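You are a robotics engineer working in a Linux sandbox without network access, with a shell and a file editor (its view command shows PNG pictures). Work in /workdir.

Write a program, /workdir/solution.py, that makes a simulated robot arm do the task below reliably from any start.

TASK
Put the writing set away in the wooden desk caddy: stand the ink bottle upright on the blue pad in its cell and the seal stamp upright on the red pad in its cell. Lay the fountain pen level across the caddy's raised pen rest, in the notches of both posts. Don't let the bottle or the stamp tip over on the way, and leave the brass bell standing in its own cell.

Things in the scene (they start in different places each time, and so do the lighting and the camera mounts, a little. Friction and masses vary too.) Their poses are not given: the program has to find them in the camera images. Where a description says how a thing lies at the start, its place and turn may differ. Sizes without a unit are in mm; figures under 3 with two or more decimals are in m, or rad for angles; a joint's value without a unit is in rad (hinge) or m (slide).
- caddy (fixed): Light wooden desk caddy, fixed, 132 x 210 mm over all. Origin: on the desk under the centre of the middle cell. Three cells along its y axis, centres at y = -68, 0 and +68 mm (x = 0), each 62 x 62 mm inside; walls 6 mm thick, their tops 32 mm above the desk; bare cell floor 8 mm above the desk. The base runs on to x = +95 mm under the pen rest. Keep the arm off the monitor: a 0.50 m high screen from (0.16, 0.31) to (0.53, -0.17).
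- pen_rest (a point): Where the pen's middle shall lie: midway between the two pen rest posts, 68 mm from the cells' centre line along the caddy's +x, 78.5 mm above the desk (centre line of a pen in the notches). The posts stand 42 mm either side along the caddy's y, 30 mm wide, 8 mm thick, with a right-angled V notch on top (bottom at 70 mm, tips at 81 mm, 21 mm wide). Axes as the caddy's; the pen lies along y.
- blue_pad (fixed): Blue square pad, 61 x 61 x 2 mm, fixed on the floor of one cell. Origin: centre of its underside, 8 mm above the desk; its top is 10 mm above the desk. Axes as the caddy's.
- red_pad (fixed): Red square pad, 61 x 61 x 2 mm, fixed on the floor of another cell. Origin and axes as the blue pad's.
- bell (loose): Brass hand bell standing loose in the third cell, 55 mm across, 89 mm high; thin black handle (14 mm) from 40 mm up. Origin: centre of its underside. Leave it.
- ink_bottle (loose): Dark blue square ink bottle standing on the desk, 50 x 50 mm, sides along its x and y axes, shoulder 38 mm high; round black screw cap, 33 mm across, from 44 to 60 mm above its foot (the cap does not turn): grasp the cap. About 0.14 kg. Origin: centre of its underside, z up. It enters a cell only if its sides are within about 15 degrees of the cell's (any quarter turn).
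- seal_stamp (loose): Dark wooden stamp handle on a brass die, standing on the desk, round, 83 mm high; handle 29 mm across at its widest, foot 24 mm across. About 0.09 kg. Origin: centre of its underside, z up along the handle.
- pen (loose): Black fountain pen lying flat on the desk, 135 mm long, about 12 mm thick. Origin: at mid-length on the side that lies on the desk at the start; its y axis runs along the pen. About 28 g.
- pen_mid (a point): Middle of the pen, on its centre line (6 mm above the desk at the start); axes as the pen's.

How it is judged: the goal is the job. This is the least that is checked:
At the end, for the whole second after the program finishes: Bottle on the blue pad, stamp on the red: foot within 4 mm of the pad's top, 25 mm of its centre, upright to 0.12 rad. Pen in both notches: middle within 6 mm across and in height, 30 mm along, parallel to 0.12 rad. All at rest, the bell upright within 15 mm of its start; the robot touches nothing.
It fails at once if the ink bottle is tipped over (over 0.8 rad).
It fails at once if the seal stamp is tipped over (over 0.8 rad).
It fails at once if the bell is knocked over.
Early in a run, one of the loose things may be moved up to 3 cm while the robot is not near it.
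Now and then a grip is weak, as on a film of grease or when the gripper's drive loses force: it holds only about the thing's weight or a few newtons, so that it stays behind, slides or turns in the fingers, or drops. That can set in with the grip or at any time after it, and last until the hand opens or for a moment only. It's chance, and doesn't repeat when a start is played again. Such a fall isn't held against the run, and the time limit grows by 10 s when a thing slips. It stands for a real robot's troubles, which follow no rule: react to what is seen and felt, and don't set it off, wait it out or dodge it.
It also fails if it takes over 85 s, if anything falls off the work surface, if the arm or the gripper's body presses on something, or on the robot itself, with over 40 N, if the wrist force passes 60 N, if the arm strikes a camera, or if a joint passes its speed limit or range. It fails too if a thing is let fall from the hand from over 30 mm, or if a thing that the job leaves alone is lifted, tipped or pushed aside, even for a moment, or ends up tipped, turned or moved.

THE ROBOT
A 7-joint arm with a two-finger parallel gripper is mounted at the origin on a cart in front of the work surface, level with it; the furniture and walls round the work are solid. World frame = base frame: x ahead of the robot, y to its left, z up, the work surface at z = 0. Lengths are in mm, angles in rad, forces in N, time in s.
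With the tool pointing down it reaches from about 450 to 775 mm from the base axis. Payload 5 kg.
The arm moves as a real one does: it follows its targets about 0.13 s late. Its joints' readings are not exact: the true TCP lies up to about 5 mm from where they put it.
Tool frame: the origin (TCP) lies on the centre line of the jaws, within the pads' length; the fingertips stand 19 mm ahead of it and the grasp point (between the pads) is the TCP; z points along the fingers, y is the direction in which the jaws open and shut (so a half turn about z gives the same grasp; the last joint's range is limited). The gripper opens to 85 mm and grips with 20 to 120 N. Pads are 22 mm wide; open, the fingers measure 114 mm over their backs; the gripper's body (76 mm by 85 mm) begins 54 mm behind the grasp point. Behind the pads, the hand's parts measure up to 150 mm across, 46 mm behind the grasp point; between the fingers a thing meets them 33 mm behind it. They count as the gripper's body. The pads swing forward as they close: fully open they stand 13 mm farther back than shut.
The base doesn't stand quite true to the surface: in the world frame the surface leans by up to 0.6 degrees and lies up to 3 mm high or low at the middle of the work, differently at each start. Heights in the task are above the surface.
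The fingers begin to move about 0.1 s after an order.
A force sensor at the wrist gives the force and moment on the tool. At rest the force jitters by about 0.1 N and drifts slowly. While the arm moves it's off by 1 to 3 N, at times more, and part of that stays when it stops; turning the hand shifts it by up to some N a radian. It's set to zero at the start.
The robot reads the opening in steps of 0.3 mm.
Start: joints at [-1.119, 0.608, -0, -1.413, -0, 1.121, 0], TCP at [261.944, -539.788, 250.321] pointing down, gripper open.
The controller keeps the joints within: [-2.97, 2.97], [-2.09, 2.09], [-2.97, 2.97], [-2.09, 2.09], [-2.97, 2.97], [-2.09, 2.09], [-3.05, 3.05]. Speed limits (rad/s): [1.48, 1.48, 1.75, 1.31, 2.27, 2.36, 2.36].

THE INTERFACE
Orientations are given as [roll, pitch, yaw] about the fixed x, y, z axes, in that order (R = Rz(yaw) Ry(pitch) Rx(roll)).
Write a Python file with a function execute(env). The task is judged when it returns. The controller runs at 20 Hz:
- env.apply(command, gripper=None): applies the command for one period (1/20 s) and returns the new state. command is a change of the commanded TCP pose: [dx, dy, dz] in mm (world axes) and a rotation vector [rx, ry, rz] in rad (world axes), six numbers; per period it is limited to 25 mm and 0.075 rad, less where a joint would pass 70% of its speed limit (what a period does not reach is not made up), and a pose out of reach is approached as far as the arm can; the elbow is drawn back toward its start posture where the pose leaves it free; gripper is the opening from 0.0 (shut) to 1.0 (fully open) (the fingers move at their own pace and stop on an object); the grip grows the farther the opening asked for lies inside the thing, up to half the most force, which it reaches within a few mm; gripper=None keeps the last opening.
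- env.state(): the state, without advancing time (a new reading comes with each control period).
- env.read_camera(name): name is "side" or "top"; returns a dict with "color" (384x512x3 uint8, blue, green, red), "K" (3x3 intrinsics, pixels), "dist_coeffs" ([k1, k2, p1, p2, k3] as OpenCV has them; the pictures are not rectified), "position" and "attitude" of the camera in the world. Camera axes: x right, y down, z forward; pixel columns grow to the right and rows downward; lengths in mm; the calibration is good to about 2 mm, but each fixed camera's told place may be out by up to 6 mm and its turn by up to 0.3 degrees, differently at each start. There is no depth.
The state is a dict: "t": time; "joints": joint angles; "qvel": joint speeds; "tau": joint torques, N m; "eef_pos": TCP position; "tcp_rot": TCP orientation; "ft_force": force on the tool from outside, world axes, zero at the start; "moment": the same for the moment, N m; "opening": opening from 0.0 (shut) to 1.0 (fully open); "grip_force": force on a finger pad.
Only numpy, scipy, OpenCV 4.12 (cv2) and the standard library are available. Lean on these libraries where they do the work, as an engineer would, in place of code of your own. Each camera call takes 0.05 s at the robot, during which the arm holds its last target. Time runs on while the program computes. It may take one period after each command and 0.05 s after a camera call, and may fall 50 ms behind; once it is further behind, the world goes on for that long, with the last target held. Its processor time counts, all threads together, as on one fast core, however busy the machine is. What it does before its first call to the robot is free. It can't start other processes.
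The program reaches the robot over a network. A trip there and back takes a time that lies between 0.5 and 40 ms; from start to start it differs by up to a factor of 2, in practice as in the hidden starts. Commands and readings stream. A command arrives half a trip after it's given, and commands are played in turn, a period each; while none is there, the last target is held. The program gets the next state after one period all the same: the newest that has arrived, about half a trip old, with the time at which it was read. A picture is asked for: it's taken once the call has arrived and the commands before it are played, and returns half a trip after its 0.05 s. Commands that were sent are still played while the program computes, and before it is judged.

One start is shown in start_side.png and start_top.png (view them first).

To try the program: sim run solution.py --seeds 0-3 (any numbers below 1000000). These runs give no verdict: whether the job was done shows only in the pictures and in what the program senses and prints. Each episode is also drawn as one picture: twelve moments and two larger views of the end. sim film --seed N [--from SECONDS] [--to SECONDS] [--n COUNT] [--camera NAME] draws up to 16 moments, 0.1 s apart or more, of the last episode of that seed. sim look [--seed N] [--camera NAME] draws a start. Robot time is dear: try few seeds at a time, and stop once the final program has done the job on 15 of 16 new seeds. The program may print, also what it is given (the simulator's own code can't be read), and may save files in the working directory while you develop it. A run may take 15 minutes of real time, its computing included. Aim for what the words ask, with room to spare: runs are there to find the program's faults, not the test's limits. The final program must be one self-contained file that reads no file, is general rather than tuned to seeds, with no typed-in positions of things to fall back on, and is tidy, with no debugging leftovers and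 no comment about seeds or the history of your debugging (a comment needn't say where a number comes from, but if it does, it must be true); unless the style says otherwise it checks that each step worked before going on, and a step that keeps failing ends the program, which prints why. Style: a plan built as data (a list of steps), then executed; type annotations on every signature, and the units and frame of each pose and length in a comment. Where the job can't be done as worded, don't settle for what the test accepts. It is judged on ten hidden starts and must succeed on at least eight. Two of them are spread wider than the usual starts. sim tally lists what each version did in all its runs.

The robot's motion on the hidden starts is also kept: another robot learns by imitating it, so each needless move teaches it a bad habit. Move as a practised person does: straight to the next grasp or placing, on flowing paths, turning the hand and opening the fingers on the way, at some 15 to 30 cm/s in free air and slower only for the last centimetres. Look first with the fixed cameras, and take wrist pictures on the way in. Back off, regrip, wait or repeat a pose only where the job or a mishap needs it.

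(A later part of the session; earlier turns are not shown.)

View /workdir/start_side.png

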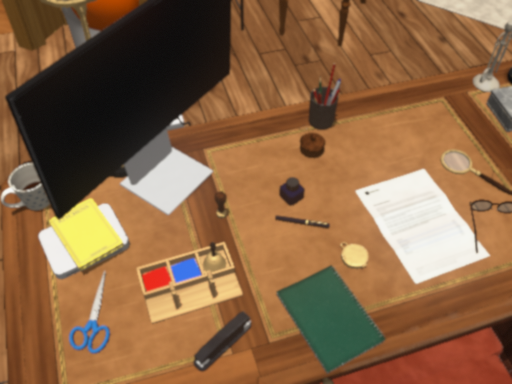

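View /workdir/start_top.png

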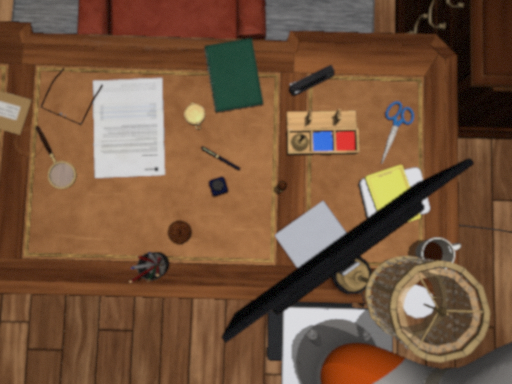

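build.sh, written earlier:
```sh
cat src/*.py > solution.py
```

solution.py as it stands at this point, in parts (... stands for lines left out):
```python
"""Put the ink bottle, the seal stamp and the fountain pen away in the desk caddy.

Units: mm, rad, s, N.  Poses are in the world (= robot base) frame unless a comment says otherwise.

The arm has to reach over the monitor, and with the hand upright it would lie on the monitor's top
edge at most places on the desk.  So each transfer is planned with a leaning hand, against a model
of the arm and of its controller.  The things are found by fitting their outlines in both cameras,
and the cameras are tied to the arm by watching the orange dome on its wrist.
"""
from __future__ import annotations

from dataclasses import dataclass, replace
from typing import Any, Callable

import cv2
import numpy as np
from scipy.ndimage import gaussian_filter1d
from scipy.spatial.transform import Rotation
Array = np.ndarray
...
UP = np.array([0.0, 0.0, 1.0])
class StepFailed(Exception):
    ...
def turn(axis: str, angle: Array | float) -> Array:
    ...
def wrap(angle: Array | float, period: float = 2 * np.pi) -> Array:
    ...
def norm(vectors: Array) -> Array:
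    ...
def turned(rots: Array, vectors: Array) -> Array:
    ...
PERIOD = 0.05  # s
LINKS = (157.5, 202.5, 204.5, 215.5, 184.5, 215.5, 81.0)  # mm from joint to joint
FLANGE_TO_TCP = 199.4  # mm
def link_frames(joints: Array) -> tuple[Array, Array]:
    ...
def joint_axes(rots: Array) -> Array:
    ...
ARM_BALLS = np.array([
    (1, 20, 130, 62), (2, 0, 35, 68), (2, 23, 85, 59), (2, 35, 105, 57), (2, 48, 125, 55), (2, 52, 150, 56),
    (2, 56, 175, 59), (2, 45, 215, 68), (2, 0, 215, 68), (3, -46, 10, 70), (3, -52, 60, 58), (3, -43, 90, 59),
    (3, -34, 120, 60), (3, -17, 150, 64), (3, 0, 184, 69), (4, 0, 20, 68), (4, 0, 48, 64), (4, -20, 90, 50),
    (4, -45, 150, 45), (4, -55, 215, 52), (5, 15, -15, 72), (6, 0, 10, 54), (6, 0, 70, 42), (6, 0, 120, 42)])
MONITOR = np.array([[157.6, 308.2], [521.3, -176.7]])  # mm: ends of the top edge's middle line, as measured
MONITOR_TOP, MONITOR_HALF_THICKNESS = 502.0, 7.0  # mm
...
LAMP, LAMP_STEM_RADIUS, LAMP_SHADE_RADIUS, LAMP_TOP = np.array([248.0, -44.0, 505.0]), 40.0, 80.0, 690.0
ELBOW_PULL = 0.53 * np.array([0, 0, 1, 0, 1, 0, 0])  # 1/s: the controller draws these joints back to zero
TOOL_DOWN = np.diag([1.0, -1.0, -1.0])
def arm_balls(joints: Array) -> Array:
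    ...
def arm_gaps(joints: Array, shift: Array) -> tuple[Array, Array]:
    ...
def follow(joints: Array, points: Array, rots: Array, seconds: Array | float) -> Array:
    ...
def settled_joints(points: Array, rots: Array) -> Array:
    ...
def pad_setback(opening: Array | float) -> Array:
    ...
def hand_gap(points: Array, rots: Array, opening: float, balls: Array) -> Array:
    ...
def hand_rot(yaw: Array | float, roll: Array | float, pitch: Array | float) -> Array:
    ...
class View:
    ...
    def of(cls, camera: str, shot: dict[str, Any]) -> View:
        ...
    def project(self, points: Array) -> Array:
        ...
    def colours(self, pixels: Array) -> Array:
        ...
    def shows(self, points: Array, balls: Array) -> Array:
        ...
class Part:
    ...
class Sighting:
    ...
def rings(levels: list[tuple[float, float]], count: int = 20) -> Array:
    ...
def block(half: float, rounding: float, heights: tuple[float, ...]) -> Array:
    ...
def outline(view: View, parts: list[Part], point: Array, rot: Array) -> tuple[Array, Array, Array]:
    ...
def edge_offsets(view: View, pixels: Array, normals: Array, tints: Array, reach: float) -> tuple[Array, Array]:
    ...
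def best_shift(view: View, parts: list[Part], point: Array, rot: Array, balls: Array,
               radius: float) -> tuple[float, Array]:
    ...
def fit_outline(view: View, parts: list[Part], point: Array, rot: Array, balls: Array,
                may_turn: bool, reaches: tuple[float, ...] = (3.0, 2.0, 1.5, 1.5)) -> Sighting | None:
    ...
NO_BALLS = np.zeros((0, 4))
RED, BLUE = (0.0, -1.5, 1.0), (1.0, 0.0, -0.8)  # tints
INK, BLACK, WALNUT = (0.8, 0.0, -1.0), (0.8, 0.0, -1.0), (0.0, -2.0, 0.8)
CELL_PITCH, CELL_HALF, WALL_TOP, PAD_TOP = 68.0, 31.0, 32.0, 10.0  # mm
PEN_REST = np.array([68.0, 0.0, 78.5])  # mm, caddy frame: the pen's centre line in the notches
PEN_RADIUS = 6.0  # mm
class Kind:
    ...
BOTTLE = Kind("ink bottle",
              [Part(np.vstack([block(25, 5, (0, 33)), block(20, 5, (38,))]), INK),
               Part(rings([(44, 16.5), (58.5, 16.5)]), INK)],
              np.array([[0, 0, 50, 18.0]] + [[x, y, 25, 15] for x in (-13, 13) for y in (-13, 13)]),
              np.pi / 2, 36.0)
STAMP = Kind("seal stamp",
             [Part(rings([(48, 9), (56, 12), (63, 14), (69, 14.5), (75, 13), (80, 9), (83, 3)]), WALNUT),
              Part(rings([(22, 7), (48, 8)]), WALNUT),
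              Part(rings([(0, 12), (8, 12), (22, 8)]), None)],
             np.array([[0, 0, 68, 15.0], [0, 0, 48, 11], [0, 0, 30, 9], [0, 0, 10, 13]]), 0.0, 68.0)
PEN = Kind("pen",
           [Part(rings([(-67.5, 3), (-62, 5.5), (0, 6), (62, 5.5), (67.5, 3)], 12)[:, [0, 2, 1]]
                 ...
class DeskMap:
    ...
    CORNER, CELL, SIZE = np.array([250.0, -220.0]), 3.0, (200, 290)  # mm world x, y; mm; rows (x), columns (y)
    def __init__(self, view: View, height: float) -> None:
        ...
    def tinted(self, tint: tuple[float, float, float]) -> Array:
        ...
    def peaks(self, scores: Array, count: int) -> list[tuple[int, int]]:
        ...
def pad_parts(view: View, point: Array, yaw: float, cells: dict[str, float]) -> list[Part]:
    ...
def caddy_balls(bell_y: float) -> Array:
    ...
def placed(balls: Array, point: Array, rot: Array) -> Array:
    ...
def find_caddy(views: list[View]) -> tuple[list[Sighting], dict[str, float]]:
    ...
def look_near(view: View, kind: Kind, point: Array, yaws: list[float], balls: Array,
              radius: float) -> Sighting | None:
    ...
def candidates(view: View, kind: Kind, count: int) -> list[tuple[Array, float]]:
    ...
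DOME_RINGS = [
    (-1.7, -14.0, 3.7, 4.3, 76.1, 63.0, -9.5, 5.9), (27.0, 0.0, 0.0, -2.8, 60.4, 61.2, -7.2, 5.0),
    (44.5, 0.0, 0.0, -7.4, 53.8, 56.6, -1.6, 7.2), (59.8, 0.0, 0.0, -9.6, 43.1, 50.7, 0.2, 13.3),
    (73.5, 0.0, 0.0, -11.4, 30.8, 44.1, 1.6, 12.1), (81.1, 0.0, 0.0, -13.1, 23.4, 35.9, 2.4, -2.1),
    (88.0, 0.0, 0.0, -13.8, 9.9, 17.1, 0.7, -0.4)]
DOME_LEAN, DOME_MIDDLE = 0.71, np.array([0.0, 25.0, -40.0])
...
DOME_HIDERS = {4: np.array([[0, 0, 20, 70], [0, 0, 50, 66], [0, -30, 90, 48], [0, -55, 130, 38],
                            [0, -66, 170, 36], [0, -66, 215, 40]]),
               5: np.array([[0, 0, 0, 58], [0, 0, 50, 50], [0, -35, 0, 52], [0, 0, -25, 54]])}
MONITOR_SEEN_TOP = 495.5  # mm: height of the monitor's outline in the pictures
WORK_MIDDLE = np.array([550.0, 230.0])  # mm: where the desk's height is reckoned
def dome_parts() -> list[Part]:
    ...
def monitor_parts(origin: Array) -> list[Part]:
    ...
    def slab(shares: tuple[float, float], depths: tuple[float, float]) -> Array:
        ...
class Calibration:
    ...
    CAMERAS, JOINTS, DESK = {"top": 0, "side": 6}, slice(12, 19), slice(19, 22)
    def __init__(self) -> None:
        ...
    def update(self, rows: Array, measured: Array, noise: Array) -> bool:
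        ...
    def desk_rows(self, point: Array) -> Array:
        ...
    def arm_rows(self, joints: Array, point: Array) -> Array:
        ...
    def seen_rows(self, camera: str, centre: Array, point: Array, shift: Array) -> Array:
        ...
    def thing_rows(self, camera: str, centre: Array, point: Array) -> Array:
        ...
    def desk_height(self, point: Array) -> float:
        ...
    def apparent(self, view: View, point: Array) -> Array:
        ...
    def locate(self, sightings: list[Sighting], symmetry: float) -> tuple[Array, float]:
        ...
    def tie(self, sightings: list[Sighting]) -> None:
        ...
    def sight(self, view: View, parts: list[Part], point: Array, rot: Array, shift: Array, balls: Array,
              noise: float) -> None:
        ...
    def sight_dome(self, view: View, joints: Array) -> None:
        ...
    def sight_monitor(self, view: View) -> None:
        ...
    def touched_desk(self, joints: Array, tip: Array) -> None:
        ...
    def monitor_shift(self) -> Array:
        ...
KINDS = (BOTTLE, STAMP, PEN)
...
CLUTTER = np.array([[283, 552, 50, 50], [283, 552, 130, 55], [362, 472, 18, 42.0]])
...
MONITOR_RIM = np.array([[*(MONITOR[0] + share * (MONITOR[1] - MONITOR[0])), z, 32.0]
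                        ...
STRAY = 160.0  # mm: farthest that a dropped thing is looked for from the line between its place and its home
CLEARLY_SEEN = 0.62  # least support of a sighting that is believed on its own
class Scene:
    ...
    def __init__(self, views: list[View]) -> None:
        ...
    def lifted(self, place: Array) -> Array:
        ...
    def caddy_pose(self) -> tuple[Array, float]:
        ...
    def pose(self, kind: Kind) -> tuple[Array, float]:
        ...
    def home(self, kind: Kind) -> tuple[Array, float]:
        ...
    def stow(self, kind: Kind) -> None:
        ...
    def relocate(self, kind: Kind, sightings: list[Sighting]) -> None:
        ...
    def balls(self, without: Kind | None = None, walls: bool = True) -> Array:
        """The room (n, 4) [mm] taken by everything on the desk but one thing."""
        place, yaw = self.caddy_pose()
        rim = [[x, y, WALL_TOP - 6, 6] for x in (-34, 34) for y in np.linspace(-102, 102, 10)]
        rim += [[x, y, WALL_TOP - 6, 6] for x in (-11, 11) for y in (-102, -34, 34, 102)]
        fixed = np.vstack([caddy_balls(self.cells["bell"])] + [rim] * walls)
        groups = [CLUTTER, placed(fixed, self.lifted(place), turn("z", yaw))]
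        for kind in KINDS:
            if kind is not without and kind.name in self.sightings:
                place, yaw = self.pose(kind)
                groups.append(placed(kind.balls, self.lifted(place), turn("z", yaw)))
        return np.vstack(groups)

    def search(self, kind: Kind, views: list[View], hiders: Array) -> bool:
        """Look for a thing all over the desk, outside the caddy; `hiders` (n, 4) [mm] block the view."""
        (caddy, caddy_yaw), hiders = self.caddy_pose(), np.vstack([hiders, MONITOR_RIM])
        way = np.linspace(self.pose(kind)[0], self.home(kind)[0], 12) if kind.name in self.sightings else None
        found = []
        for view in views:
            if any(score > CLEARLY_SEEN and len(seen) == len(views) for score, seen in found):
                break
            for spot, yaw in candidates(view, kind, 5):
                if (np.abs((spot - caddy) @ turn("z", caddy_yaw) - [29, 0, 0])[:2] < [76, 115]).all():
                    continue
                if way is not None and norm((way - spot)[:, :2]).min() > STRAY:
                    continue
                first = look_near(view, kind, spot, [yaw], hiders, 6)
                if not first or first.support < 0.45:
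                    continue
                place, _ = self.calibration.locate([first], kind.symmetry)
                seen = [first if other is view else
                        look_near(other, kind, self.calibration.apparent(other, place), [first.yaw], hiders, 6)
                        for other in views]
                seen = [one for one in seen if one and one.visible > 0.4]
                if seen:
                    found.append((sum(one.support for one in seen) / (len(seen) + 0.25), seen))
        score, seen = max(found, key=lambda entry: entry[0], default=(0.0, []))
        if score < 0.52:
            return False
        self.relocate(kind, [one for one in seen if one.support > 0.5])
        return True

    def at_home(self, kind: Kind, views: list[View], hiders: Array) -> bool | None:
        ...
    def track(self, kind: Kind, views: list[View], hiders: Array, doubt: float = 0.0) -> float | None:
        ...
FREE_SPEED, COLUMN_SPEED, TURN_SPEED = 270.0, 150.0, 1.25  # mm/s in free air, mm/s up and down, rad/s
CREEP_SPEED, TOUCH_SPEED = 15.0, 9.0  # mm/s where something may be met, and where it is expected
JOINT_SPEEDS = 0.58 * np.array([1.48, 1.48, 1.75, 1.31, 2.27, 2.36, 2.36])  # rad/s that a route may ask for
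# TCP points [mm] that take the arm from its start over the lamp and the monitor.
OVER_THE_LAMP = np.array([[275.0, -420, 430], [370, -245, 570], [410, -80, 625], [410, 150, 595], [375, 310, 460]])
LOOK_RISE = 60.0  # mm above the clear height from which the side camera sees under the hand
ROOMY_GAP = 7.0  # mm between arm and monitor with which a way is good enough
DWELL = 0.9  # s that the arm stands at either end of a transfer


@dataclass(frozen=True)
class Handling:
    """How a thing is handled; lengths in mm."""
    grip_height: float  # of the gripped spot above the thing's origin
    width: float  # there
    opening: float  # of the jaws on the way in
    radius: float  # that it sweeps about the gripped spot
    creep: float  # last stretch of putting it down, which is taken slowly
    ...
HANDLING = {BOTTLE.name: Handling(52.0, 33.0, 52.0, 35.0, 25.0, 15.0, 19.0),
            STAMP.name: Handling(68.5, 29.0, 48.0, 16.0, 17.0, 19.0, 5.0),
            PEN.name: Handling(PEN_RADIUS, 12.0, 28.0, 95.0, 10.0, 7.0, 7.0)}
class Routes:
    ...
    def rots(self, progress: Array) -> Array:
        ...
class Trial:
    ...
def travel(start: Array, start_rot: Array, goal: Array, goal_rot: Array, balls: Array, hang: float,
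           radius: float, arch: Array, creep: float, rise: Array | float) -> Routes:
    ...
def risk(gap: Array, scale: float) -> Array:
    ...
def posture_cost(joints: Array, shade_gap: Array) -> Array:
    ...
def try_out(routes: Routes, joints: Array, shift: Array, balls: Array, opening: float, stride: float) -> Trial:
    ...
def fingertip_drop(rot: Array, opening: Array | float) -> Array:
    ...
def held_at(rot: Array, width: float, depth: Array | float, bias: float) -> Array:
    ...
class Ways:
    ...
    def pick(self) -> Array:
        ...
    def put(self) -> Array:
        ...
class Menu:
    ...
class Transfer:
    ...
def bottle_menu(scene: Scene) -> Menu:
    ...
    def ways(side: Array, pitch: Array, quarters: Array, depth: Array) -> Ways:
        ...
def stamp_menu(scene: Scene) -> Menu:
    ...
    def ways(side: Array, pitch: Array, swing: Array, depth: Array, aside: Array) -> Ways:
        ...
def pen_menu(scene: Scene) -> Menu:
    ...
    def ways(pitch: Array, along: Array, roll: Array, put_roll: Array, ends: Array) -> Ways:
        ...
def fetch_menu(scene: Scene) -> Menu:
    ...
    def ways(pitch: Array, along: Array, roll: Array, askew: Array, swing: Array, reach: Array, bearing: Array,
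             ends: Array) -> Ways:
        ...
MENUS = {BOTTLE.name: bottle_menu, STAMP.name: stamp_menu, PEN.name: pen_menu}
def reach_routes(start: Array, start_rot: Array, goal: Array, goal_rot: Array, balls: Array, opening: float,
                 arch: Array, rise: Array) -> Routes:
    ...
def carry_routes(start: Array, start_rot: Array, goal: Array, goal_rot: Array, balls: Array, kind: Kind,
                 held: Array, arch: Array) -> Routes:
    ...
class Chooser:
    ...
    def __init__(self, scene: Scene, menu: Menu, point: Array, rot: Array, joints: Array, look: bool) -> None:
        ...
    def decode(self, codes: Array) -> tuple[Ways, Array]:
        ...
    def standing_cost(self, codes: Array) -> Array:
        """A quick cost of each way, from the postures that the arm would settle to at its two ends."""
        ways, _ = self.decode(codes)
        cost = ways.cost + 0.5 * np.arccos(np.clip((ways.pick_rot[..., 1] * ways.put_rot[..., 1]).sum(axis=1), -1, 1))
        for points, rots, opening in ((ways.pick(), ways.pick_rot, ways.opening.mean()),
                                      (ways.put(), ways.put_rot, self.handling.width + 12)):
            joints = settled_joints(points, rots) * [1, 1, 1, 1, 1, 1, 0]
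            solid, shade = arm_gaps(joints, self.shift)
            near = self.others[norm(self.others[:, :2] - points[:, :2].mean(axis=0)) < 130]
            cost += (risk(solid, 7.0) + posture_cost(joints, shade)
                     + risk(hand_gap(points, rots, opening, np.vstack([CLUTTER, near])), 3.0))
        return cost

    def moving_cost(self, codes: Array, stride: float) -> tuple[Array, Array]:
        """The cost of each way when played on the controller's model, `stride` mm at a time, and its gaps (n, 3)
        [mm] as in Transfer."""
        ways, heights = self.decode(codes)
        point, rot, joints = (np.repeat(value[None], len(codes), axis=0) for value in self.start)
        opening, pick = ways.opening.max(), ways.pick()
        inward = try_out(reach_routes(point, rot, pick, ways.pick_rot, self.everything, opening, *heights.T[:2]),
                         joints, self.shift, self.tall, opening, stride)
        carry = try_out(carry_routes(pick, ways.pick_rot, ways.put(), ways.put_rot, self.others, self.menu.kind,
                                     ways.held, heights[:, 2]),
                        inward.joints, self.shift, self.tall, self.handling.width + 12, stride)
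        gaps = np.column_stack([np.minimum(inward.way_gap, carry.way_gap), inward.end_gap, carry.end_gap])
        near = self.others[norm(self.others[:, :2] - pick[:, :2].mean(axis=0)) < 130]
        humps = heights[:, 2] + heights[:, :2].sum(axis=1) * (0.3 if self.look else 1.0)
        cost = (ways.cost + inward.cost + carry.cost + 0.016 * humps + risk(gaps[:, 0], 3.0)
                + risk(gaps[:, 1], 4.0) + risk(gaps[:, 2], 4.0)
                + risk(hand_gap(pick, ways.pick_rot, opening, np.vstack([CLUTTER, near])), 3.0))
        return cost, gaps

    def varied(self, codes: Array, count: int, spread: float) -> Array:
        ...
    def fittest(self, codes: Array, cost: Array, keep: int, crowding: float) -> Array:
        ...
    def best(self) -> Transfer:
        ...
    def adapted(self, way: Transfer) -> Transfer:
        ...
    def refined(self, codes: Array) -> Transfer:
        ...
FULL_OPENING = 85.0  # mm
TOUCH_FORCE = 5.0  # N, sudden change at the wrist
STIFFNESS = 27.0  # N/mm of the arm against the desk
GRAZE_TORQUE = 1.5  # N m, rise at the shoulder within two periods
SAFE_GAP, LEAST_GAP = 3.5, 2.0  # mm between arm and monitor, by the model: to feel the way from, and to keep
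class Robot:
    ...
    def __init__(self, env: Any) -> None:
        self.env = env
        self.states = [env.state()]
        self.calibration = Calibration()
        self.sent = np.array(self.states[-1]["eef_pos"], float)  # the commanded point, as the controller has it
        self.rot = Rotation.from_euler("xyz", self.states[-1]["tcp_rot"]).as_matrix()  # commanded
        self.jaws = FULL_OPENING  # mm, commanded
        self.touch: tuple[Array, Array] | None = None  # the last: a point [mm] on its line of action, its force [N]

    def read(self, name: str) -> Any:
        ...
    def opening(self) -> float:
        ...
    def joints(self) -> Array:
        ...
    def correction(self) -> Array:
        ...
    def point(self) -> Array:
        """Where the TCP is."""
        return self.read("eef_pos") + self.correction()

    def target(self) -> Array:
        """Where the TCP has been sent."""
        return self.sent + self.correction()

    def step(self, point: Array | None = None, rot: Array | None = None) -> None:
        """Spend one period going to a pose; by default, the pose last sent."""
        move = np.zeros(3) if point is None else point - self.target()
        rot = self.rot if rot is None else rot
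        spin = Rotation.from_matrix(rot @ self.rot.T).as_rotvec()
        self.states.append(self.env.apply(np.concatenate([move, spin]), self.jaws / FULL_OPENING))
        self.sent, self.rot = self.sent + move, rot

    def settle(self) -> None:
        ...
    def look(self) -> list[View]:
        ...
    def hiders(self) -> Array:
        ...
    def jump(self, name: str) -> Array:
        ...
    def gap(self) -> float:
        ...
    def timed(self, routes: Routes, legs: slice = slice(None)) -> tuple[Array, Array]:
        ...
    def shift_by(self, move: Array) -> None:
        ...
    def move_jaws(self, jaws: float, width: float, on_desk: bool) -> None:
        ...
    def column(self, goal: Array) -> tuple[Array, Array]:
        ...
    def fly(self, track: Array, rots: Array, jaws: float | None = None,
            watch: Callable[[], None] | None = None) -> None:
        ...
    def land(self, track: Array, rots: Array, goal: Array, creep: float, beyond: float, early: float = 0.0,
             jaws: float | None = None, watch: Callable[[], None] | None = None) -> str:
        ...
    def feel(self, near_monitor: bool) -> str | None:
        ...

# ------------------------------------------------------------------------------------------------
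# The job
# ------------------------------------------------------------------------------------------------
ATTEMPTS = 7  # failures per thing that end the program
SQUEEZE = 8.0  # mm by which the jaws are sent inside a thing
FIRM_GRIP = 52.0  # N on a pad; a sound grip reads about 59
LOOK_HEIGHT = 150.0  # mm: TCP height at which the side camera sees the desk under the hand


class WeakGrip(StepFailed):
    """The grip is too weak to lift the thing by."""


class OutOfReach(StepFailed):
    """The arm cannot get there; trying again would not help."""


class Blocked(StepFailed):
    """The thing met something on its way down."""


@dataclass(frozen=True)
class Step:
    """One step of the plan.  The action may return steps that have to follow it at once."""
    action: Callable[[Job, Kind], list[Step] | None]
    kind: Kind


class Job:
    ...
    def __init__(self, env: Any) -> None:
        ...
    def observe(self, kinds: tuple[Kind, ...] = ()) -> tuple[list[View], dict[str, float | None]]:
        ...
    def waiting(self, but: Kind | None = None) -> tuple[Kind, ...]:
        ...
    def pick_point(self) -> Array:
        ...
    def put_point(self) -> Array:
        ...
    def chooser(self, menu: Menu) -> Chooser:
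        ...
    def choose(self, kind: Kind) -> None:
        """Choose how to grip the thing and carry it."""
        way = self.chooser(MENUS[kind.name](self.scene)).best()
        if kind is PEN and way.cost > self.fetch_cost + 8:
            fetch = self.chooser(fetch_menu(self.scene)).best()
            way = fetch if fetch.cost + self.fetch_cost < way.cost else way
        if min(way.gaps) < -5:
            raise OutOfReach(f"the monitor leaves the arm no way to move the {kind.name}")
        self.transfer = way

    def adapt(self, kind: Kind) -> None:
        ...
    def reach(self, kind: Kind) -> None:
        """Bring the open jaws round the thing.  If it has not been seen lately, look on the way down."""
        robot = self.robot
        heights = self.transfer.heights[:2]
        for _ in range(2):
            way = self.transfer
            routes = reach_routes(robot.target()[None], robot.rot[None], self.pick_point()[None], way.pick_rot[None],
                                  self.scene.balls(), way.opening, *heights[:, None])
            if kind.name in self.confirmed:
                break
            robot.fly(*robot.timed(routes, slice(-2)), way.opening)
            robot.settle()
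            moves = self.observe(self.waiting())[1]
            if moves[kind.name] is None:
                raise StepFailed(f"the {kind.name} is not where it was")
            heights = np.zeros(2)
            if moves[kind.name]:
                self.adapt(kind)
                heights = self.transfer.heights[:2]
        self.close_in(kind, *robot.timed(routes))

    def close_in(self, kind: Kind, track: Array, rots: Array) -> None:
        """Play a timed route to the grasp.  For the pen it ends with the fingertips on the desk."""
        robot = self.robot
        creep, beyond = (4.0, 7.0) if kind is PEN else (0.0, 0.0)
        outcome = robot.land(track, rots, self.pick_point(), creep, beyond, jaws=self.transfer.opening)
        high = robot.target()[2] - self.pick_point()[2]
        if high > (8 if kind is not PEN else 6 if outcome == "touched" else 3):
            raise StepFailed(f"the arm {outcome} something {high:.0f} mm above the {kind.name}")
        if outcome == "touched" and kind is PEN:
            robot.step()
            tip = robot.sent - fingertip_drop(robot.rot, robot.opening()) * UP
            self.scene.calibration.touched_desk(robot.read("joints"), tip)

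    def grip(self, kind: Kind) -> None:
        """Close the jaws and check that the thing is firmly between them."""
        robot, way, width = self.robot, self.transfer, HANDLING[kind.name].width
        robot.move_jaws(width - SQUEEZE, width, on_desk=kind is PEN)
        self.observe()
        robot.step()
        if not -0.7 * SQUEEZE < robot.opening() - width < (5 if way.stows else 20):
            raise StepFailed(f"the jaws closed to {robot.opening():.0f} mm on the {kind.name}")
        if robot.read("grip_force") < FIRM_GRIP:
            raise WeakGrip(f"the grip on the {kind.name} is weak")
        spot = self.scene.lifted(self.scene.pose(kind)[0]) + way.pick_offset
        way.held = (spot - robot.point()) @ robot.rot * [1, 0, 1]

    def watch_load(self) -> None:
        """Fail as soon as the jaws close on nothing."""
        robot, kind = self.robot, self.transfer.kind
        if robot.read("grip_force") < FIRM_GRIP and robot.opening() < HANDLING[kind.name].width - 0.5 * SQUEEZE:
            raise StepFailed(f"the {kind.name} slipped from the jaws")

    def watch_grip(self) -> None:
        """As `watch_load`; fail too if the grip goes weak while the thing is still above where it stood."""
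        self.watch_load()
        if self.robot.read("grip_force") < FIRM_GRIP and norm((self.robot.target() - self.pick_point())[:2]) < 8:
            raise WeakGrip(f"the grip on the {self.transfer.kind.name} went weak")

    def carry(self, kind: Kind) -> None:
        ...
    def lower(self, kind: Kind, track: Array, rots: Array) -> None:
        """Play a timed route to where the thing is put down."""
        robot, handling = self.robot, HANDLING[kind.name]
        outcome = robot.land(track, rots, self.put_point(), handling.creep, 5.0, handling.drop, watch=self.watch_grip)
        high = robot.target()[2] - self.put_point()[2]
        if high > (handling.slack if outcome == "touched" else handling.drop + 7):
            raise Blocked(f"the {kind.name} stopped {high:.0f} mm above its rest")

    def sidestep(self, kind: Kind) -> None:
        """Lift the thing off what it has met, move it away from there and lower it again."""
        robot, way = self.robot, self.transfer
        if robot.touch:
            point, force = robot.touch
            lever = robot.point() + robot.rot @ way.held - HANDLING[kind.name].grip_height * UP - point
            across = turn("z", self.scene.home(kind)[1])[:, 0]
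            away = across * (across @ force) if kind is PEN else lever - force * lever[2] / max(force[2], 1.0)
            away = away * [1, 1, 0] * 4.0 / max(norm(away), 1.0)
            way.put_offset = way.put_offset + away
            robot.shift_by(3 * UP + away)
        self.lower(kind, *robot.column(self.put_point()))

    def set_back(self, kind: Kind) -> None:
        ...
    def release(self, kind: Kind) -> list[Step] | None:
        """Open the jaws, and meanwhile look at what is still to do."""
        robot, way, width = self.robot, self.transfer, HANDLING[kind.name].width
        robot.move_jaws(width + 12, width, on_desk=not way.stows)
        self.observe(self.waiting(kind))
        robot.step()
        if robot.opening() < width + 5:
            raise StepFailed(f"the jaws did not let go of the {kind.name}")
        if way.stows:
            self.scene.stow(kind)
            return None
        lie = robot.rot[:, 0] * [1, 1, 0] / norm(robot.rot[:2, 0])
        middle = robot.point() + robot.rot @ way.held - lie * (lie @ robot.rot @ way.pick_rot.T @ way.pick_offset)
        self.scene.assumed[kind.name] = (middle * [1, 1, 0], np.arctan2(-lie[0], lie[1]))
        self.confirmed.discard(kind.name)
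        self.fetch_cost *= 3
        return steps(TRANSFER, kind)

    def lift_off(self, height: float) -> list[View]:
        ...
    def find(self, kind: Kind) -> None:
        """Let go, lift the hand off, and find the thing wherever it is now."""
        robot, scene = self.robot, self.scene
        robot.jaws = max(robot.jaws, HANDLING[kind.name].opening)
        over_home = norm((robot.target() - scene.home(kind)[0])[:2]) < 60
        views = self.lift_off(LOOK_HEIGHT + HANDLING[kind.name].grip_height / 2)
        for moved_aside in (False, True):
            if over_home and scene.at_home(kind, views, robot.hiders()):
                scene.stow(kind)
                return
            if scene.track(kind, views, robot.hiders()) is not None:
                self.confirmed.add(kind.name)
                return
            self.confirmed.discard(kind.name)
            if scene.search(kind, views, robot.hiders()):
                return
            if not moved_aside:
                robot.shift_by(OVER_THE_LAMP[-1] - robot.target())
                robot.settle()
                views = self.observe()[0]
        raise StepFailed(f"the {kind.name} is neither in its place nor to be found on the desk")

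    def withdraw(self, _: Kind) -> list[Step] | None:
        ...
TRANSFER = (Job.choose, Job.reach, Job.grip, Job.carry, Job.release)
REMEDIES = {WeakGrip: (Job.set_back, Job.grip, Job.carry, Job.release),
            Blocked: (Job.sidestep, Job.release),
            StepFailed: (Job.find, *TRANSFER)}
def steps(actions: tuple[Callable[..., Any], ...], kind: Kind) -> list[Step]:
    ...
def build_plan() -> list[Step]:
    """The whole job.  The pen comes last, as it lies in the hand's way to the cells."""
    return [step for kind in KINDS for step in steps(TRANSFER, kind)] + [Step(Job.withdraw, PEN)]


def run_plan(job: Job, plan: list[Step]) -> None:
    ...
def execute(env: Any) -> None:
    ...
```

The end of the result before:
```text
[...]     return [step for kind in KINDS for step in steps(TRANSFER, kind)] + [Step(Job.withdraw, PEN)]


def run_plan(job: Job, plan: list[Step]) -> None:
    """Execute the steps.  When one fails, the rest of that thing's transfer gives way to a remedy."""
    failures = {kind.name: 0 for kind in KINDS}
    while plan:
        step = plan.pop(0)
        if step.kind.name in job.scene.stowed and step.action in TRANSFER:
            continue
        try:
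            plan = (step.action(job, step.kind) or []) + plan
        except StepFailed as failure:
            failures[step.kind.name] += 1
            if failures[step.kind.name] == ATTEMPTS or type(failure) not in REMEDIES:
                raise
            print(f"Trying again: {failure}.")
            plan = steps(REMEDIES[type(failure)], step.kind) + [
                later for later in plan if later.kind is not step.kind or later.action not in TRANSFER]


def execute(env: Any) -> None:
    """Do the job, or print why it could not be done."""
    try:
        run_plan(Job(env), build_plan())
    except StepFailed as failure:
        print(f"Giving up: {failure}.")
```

```bash
cd /workdir && python3 - <<'EOF'
def sub(f,a,b):
    s=open(f).read(); assert s.count(a)==1,(f,a,s.count(a)); open(f,'w').write(s.replace(a,b))
g='src/g_plan.py'; j='src/i_job.py'; h='src/h_robot.py'; f='src/f_scene.py'
sub(j,'''class OutOfReach(StepFailed):
    """The arm cannot get there; trying again would not help."""


''','')
sub(j,'''@dataclass(frozen=True)
class Step:''','''class Hopeless(StepFailed):
    """Trying again would not help."""


@dataclass(frozen=True)
class Step:''')
sub(j,"raise OutOfReach(","raise Hopeless("); sub(j,'raise StepFailed(f"the {kind.name} is neither','raise Hopeless(f"the {kind.name} is neither')
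sub(j,"width - 0.5 * SQUEEZE:","width - 0.7 * SQUEEZE:")
sub(j,"LOOK_HEIGHT = 150.0","RELEASE = 12.0  # mm by which they are opened beyond it\nLOOK_HEIGHT = 150.0") if 0 else None
sub(g,"DWELL = 0.9","RELEASE = 12.0  # mm by which the jaws are opened beyond a thing to let it go\nDWELL = 0.9")
s=open(g).read().replace("self.handling.width + 12","self.handling.width + RELEASE"); open(g,'w').write(s)
sub(j,"robot.move_jaws(width + 12,","robot.move_jaws(width + RELEASE,"); sub(j,"robot.opening() < width + 5:","robot.opening() < width + RELEASE / 2:")
sub(j,"if min(way.gaps) < -5:","if min(way.gaps) < -5:  # mm; more than the model of the arm can be out")
sub(j,"        heights = self.transfer.heights[:2]\n        for _","        heights = self.transfer.heights[:2]  # arch and rise [mm]\n        for _")
sub(j,"if kind is PEN else (0.0, 0.0)\n","if kind is PEN else (0.0, 0.0)  # mm\n")
sub(j,"""        high = robot.target()[2] - self.pick_point()[2]
""","""        high = robot.target()[2] - self.pick_point()[2]  # mm
""")
sub(j,"        spot = self.scene.lifted(self.scene.pose(kind)[0]) + way.pick_offset\n        way.held","        spot = self.scene.lifted(self.scene.pose(kind)[0]) + way.pick_offset  # mm, world\n        way.held")
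sub(j,'''        if self.robot.read("grip_force") < FIRM_GRIP and norm((self.robot.target() - self.pick_point())[:2]) < 8:
''','''        carried = norm((self.robot.target() - self.pick_point())[:2])  # mm
        if self.robot.read("grip_force") < FIRM_GRIP and carried < 8:
''')
sub(j,"        high = robot.target()[2] - self.put_point()[2]\n","        high = robot.target()[2] - self.put_point()[2]  # mm\n")
sub(j,"            lever = robot.point() + robot.rot @ way.held - HANDLING[kind.name].grip_height * UP - point\n","            foot = robot.point() + robot.rot @ way.held - HANDLING[kind.name].grip_height * UP  # mm, world\n")
sub(j,"            away = across * (across @ force) if kind is PEN else lever - force * lever[2] / max(force[2], 1.0)\n","            contact = point + force * (foot - point)[2] / max(force[2], 1.0)  # mm, world\n            away = across * (across @ force) if kind is PEN else foot - contact\n")
sub(j,"4.0 / max(norm(away), 1.0)\n","4.0 / max(norm(away), 1.0)  # mm\n")
sub(j,'''        if way.stows:
            self.scene.stow(kind)
            return None
        lie =''','''        if way.stows:
            self.scene.stow(kind)
            return None
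        # A fetched pen lies square to the jaws, and has still to be put away.
        lie =''')
sub(j,"scene.home(kind)[0])[:2]) < 60\n","scene.home(kind)[0])[:2]) < 60  # mm\n")
sub(j,"The pen comes last, as it lies in the hand's way to the cells.","The pen comes last: on its rest it would be in the hand's way to the cells.")
sub(h,'''"""Spend one period going to a pose; by default, the pose last sent."""''','''"""Spend one period going to a TCP pose (`point` [mm], `rot`); by default, the pose last sent."""''')
sub(h,'"""Where the TCP is."""','"""Where the TCP is [mm]."""'); sub(h,'"""Where the TCP has been sent."""','"""Where the TCP has been sent [mm]."""')
sub(h,"# the commanded point, as the controller has it","# commanded point [mm], as the controller has it")
sub(f,"""                if (np.abs((spot - caddy) @ turn("z", caddy_yaw) - [29, 0, 0])[:2] < [76, 115]).all():
                    continue
                if way is not None and norm((way - spot)[:, :2]).min() > STRAY:
""","""                local = (spot - caddy) @ turn("z", caddy_yaw)  # mm, caddy frame
                in_caddy = -47 < local[0] < 105 and abs(local[1]) < 115
                if in_caddy or (way is not None and norm((way - spot)[:, :2]).min() > STRAY):
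""")
sub(f,"for y in np.linspace(-102, 102, 10)]\n","for y in np.linspace(-102, 102, 10)]  # caddy frame\n")
sub('src/a_head.py','''and the cameras are tied to the arm by watching the orange dome on its wrist.
''','''and the cameras are tied to the arm by watching the orange dome on its wrist.  Each thing is lowered
until it is felt to rest; only where the monitor stops the arm first is it let go a little above that.
''')
EOF
sh build.sh; awk 'length>120{print FILENAME": "FNR}' solution.py; python3 - <<'EOF'
import ast,re
s=open('/workdir/solution.py').read(); t=ast.parse(s)
for n in ast.walk(t):
    if isinstance(n,ast.FunctionDef):
        if n.returns is None or any(a.annotation is None and a.arg not in('self','cls') for a in n.args.args): print('annot',n.name)
        if len(re.findall(r'\b'+n.name+r'\b',s))<2 and n.name!='execute': print('unused',n.name)
for n in t.body:
    if isinstance(n,ast.Assign):
        for x in ast.walk(n.targets[0]):
            if isinstance(x,ast.Name) and len(re.findall(r'\b'+x.id+r'\b',s))<2: print('unused',x.id)
print(len(s.splitlines()))
EOF
sim run solution.py --seeds 200-207 2>&1
```

```text
1620
seed 200: ran (39.37 s, 1.7 s of it while the program computed)
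  peaks (forces smoothed over 0.04 s; joint_speed as a share of its limit): {'wrist_N': 28.05, 'joint_speed': 0.53}
seed 201: ran (29.52 s, 0.78 s of it while the program computed)
  peaks (forces smoothed over 0.04 s; joint_speed as a share of its limit): {'wrist_N': 21.03, 'joint_speed': 0.44}
seed 202: ran (31.27 s, 0.97 s of it while the program computed)
  peaks (forces smoothed over 0.04 s; joint_speed as a share of its limit): {'wrist_N': 17.53, 'joint_speed': 0.44}
seed 203: ran (27.22 s, 0.76 s of it while the program computed)
  peaks (forces smoothed over 0.04 s; joint_speed as a share of its limit): {'wrist_N': 19.01, 'joint_speed': 0.49}
seed 204: ran (30.15 s, 0.92 s of it while the program computed)
  peaks (forces smoothed over 0.04 s; joint_speed as a share of its limit): {'wrist_N': 21.55, 'joint_speed': 0.43}
  printed:
    Trying again: the grip on the pen went weak.
seed 205: ran (28.29 s, 0.82 s of it while the program computed)
  peaks (forces smoothed over 0.04 s; joint_speed as a share of its limit): {'wrist_N': 20.77, 'joint_speed': 0.41}
seed 206: ran (27.9 s, 0.82 s of it while the program computed)
  peaks (forces smoothed over 0.04 s; joint_speed as a share of its limit): {'wrist_N': 18.6, 'joint_speed': 0.5}
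seed 207: ran (30.57 s, 0.76 s of it while the program computed)
  peaks (forces smoothed over 0.04 s; joint_speed as a share of its limit): {'wrist_N': 16.71, 'joint_speed': 0.47}
  printed:
    Trying again: the grip on the seal stamp went weak.
seed 200 drawn, picture: /workdir/pics/film_74_200.png
seed 201 drawn, picture: /workdir/pics/film_74_201.png
seed 202 drawn, picture: /workdir/pics/film_74_202.png
seed 203 drawn, picture: /workdir/pics/film_74_203.png
seed 204 drawn, picture: /workdir/pics/film_74_204.png
seed 205 drawn, picture: /workdir/pics/film_74_205.png
seed 206 drawn, picture: /workdir/pics/film_74_206.png
seed 207 drawn, picture: /workdir/pics/film_74_207.png
8 run
```

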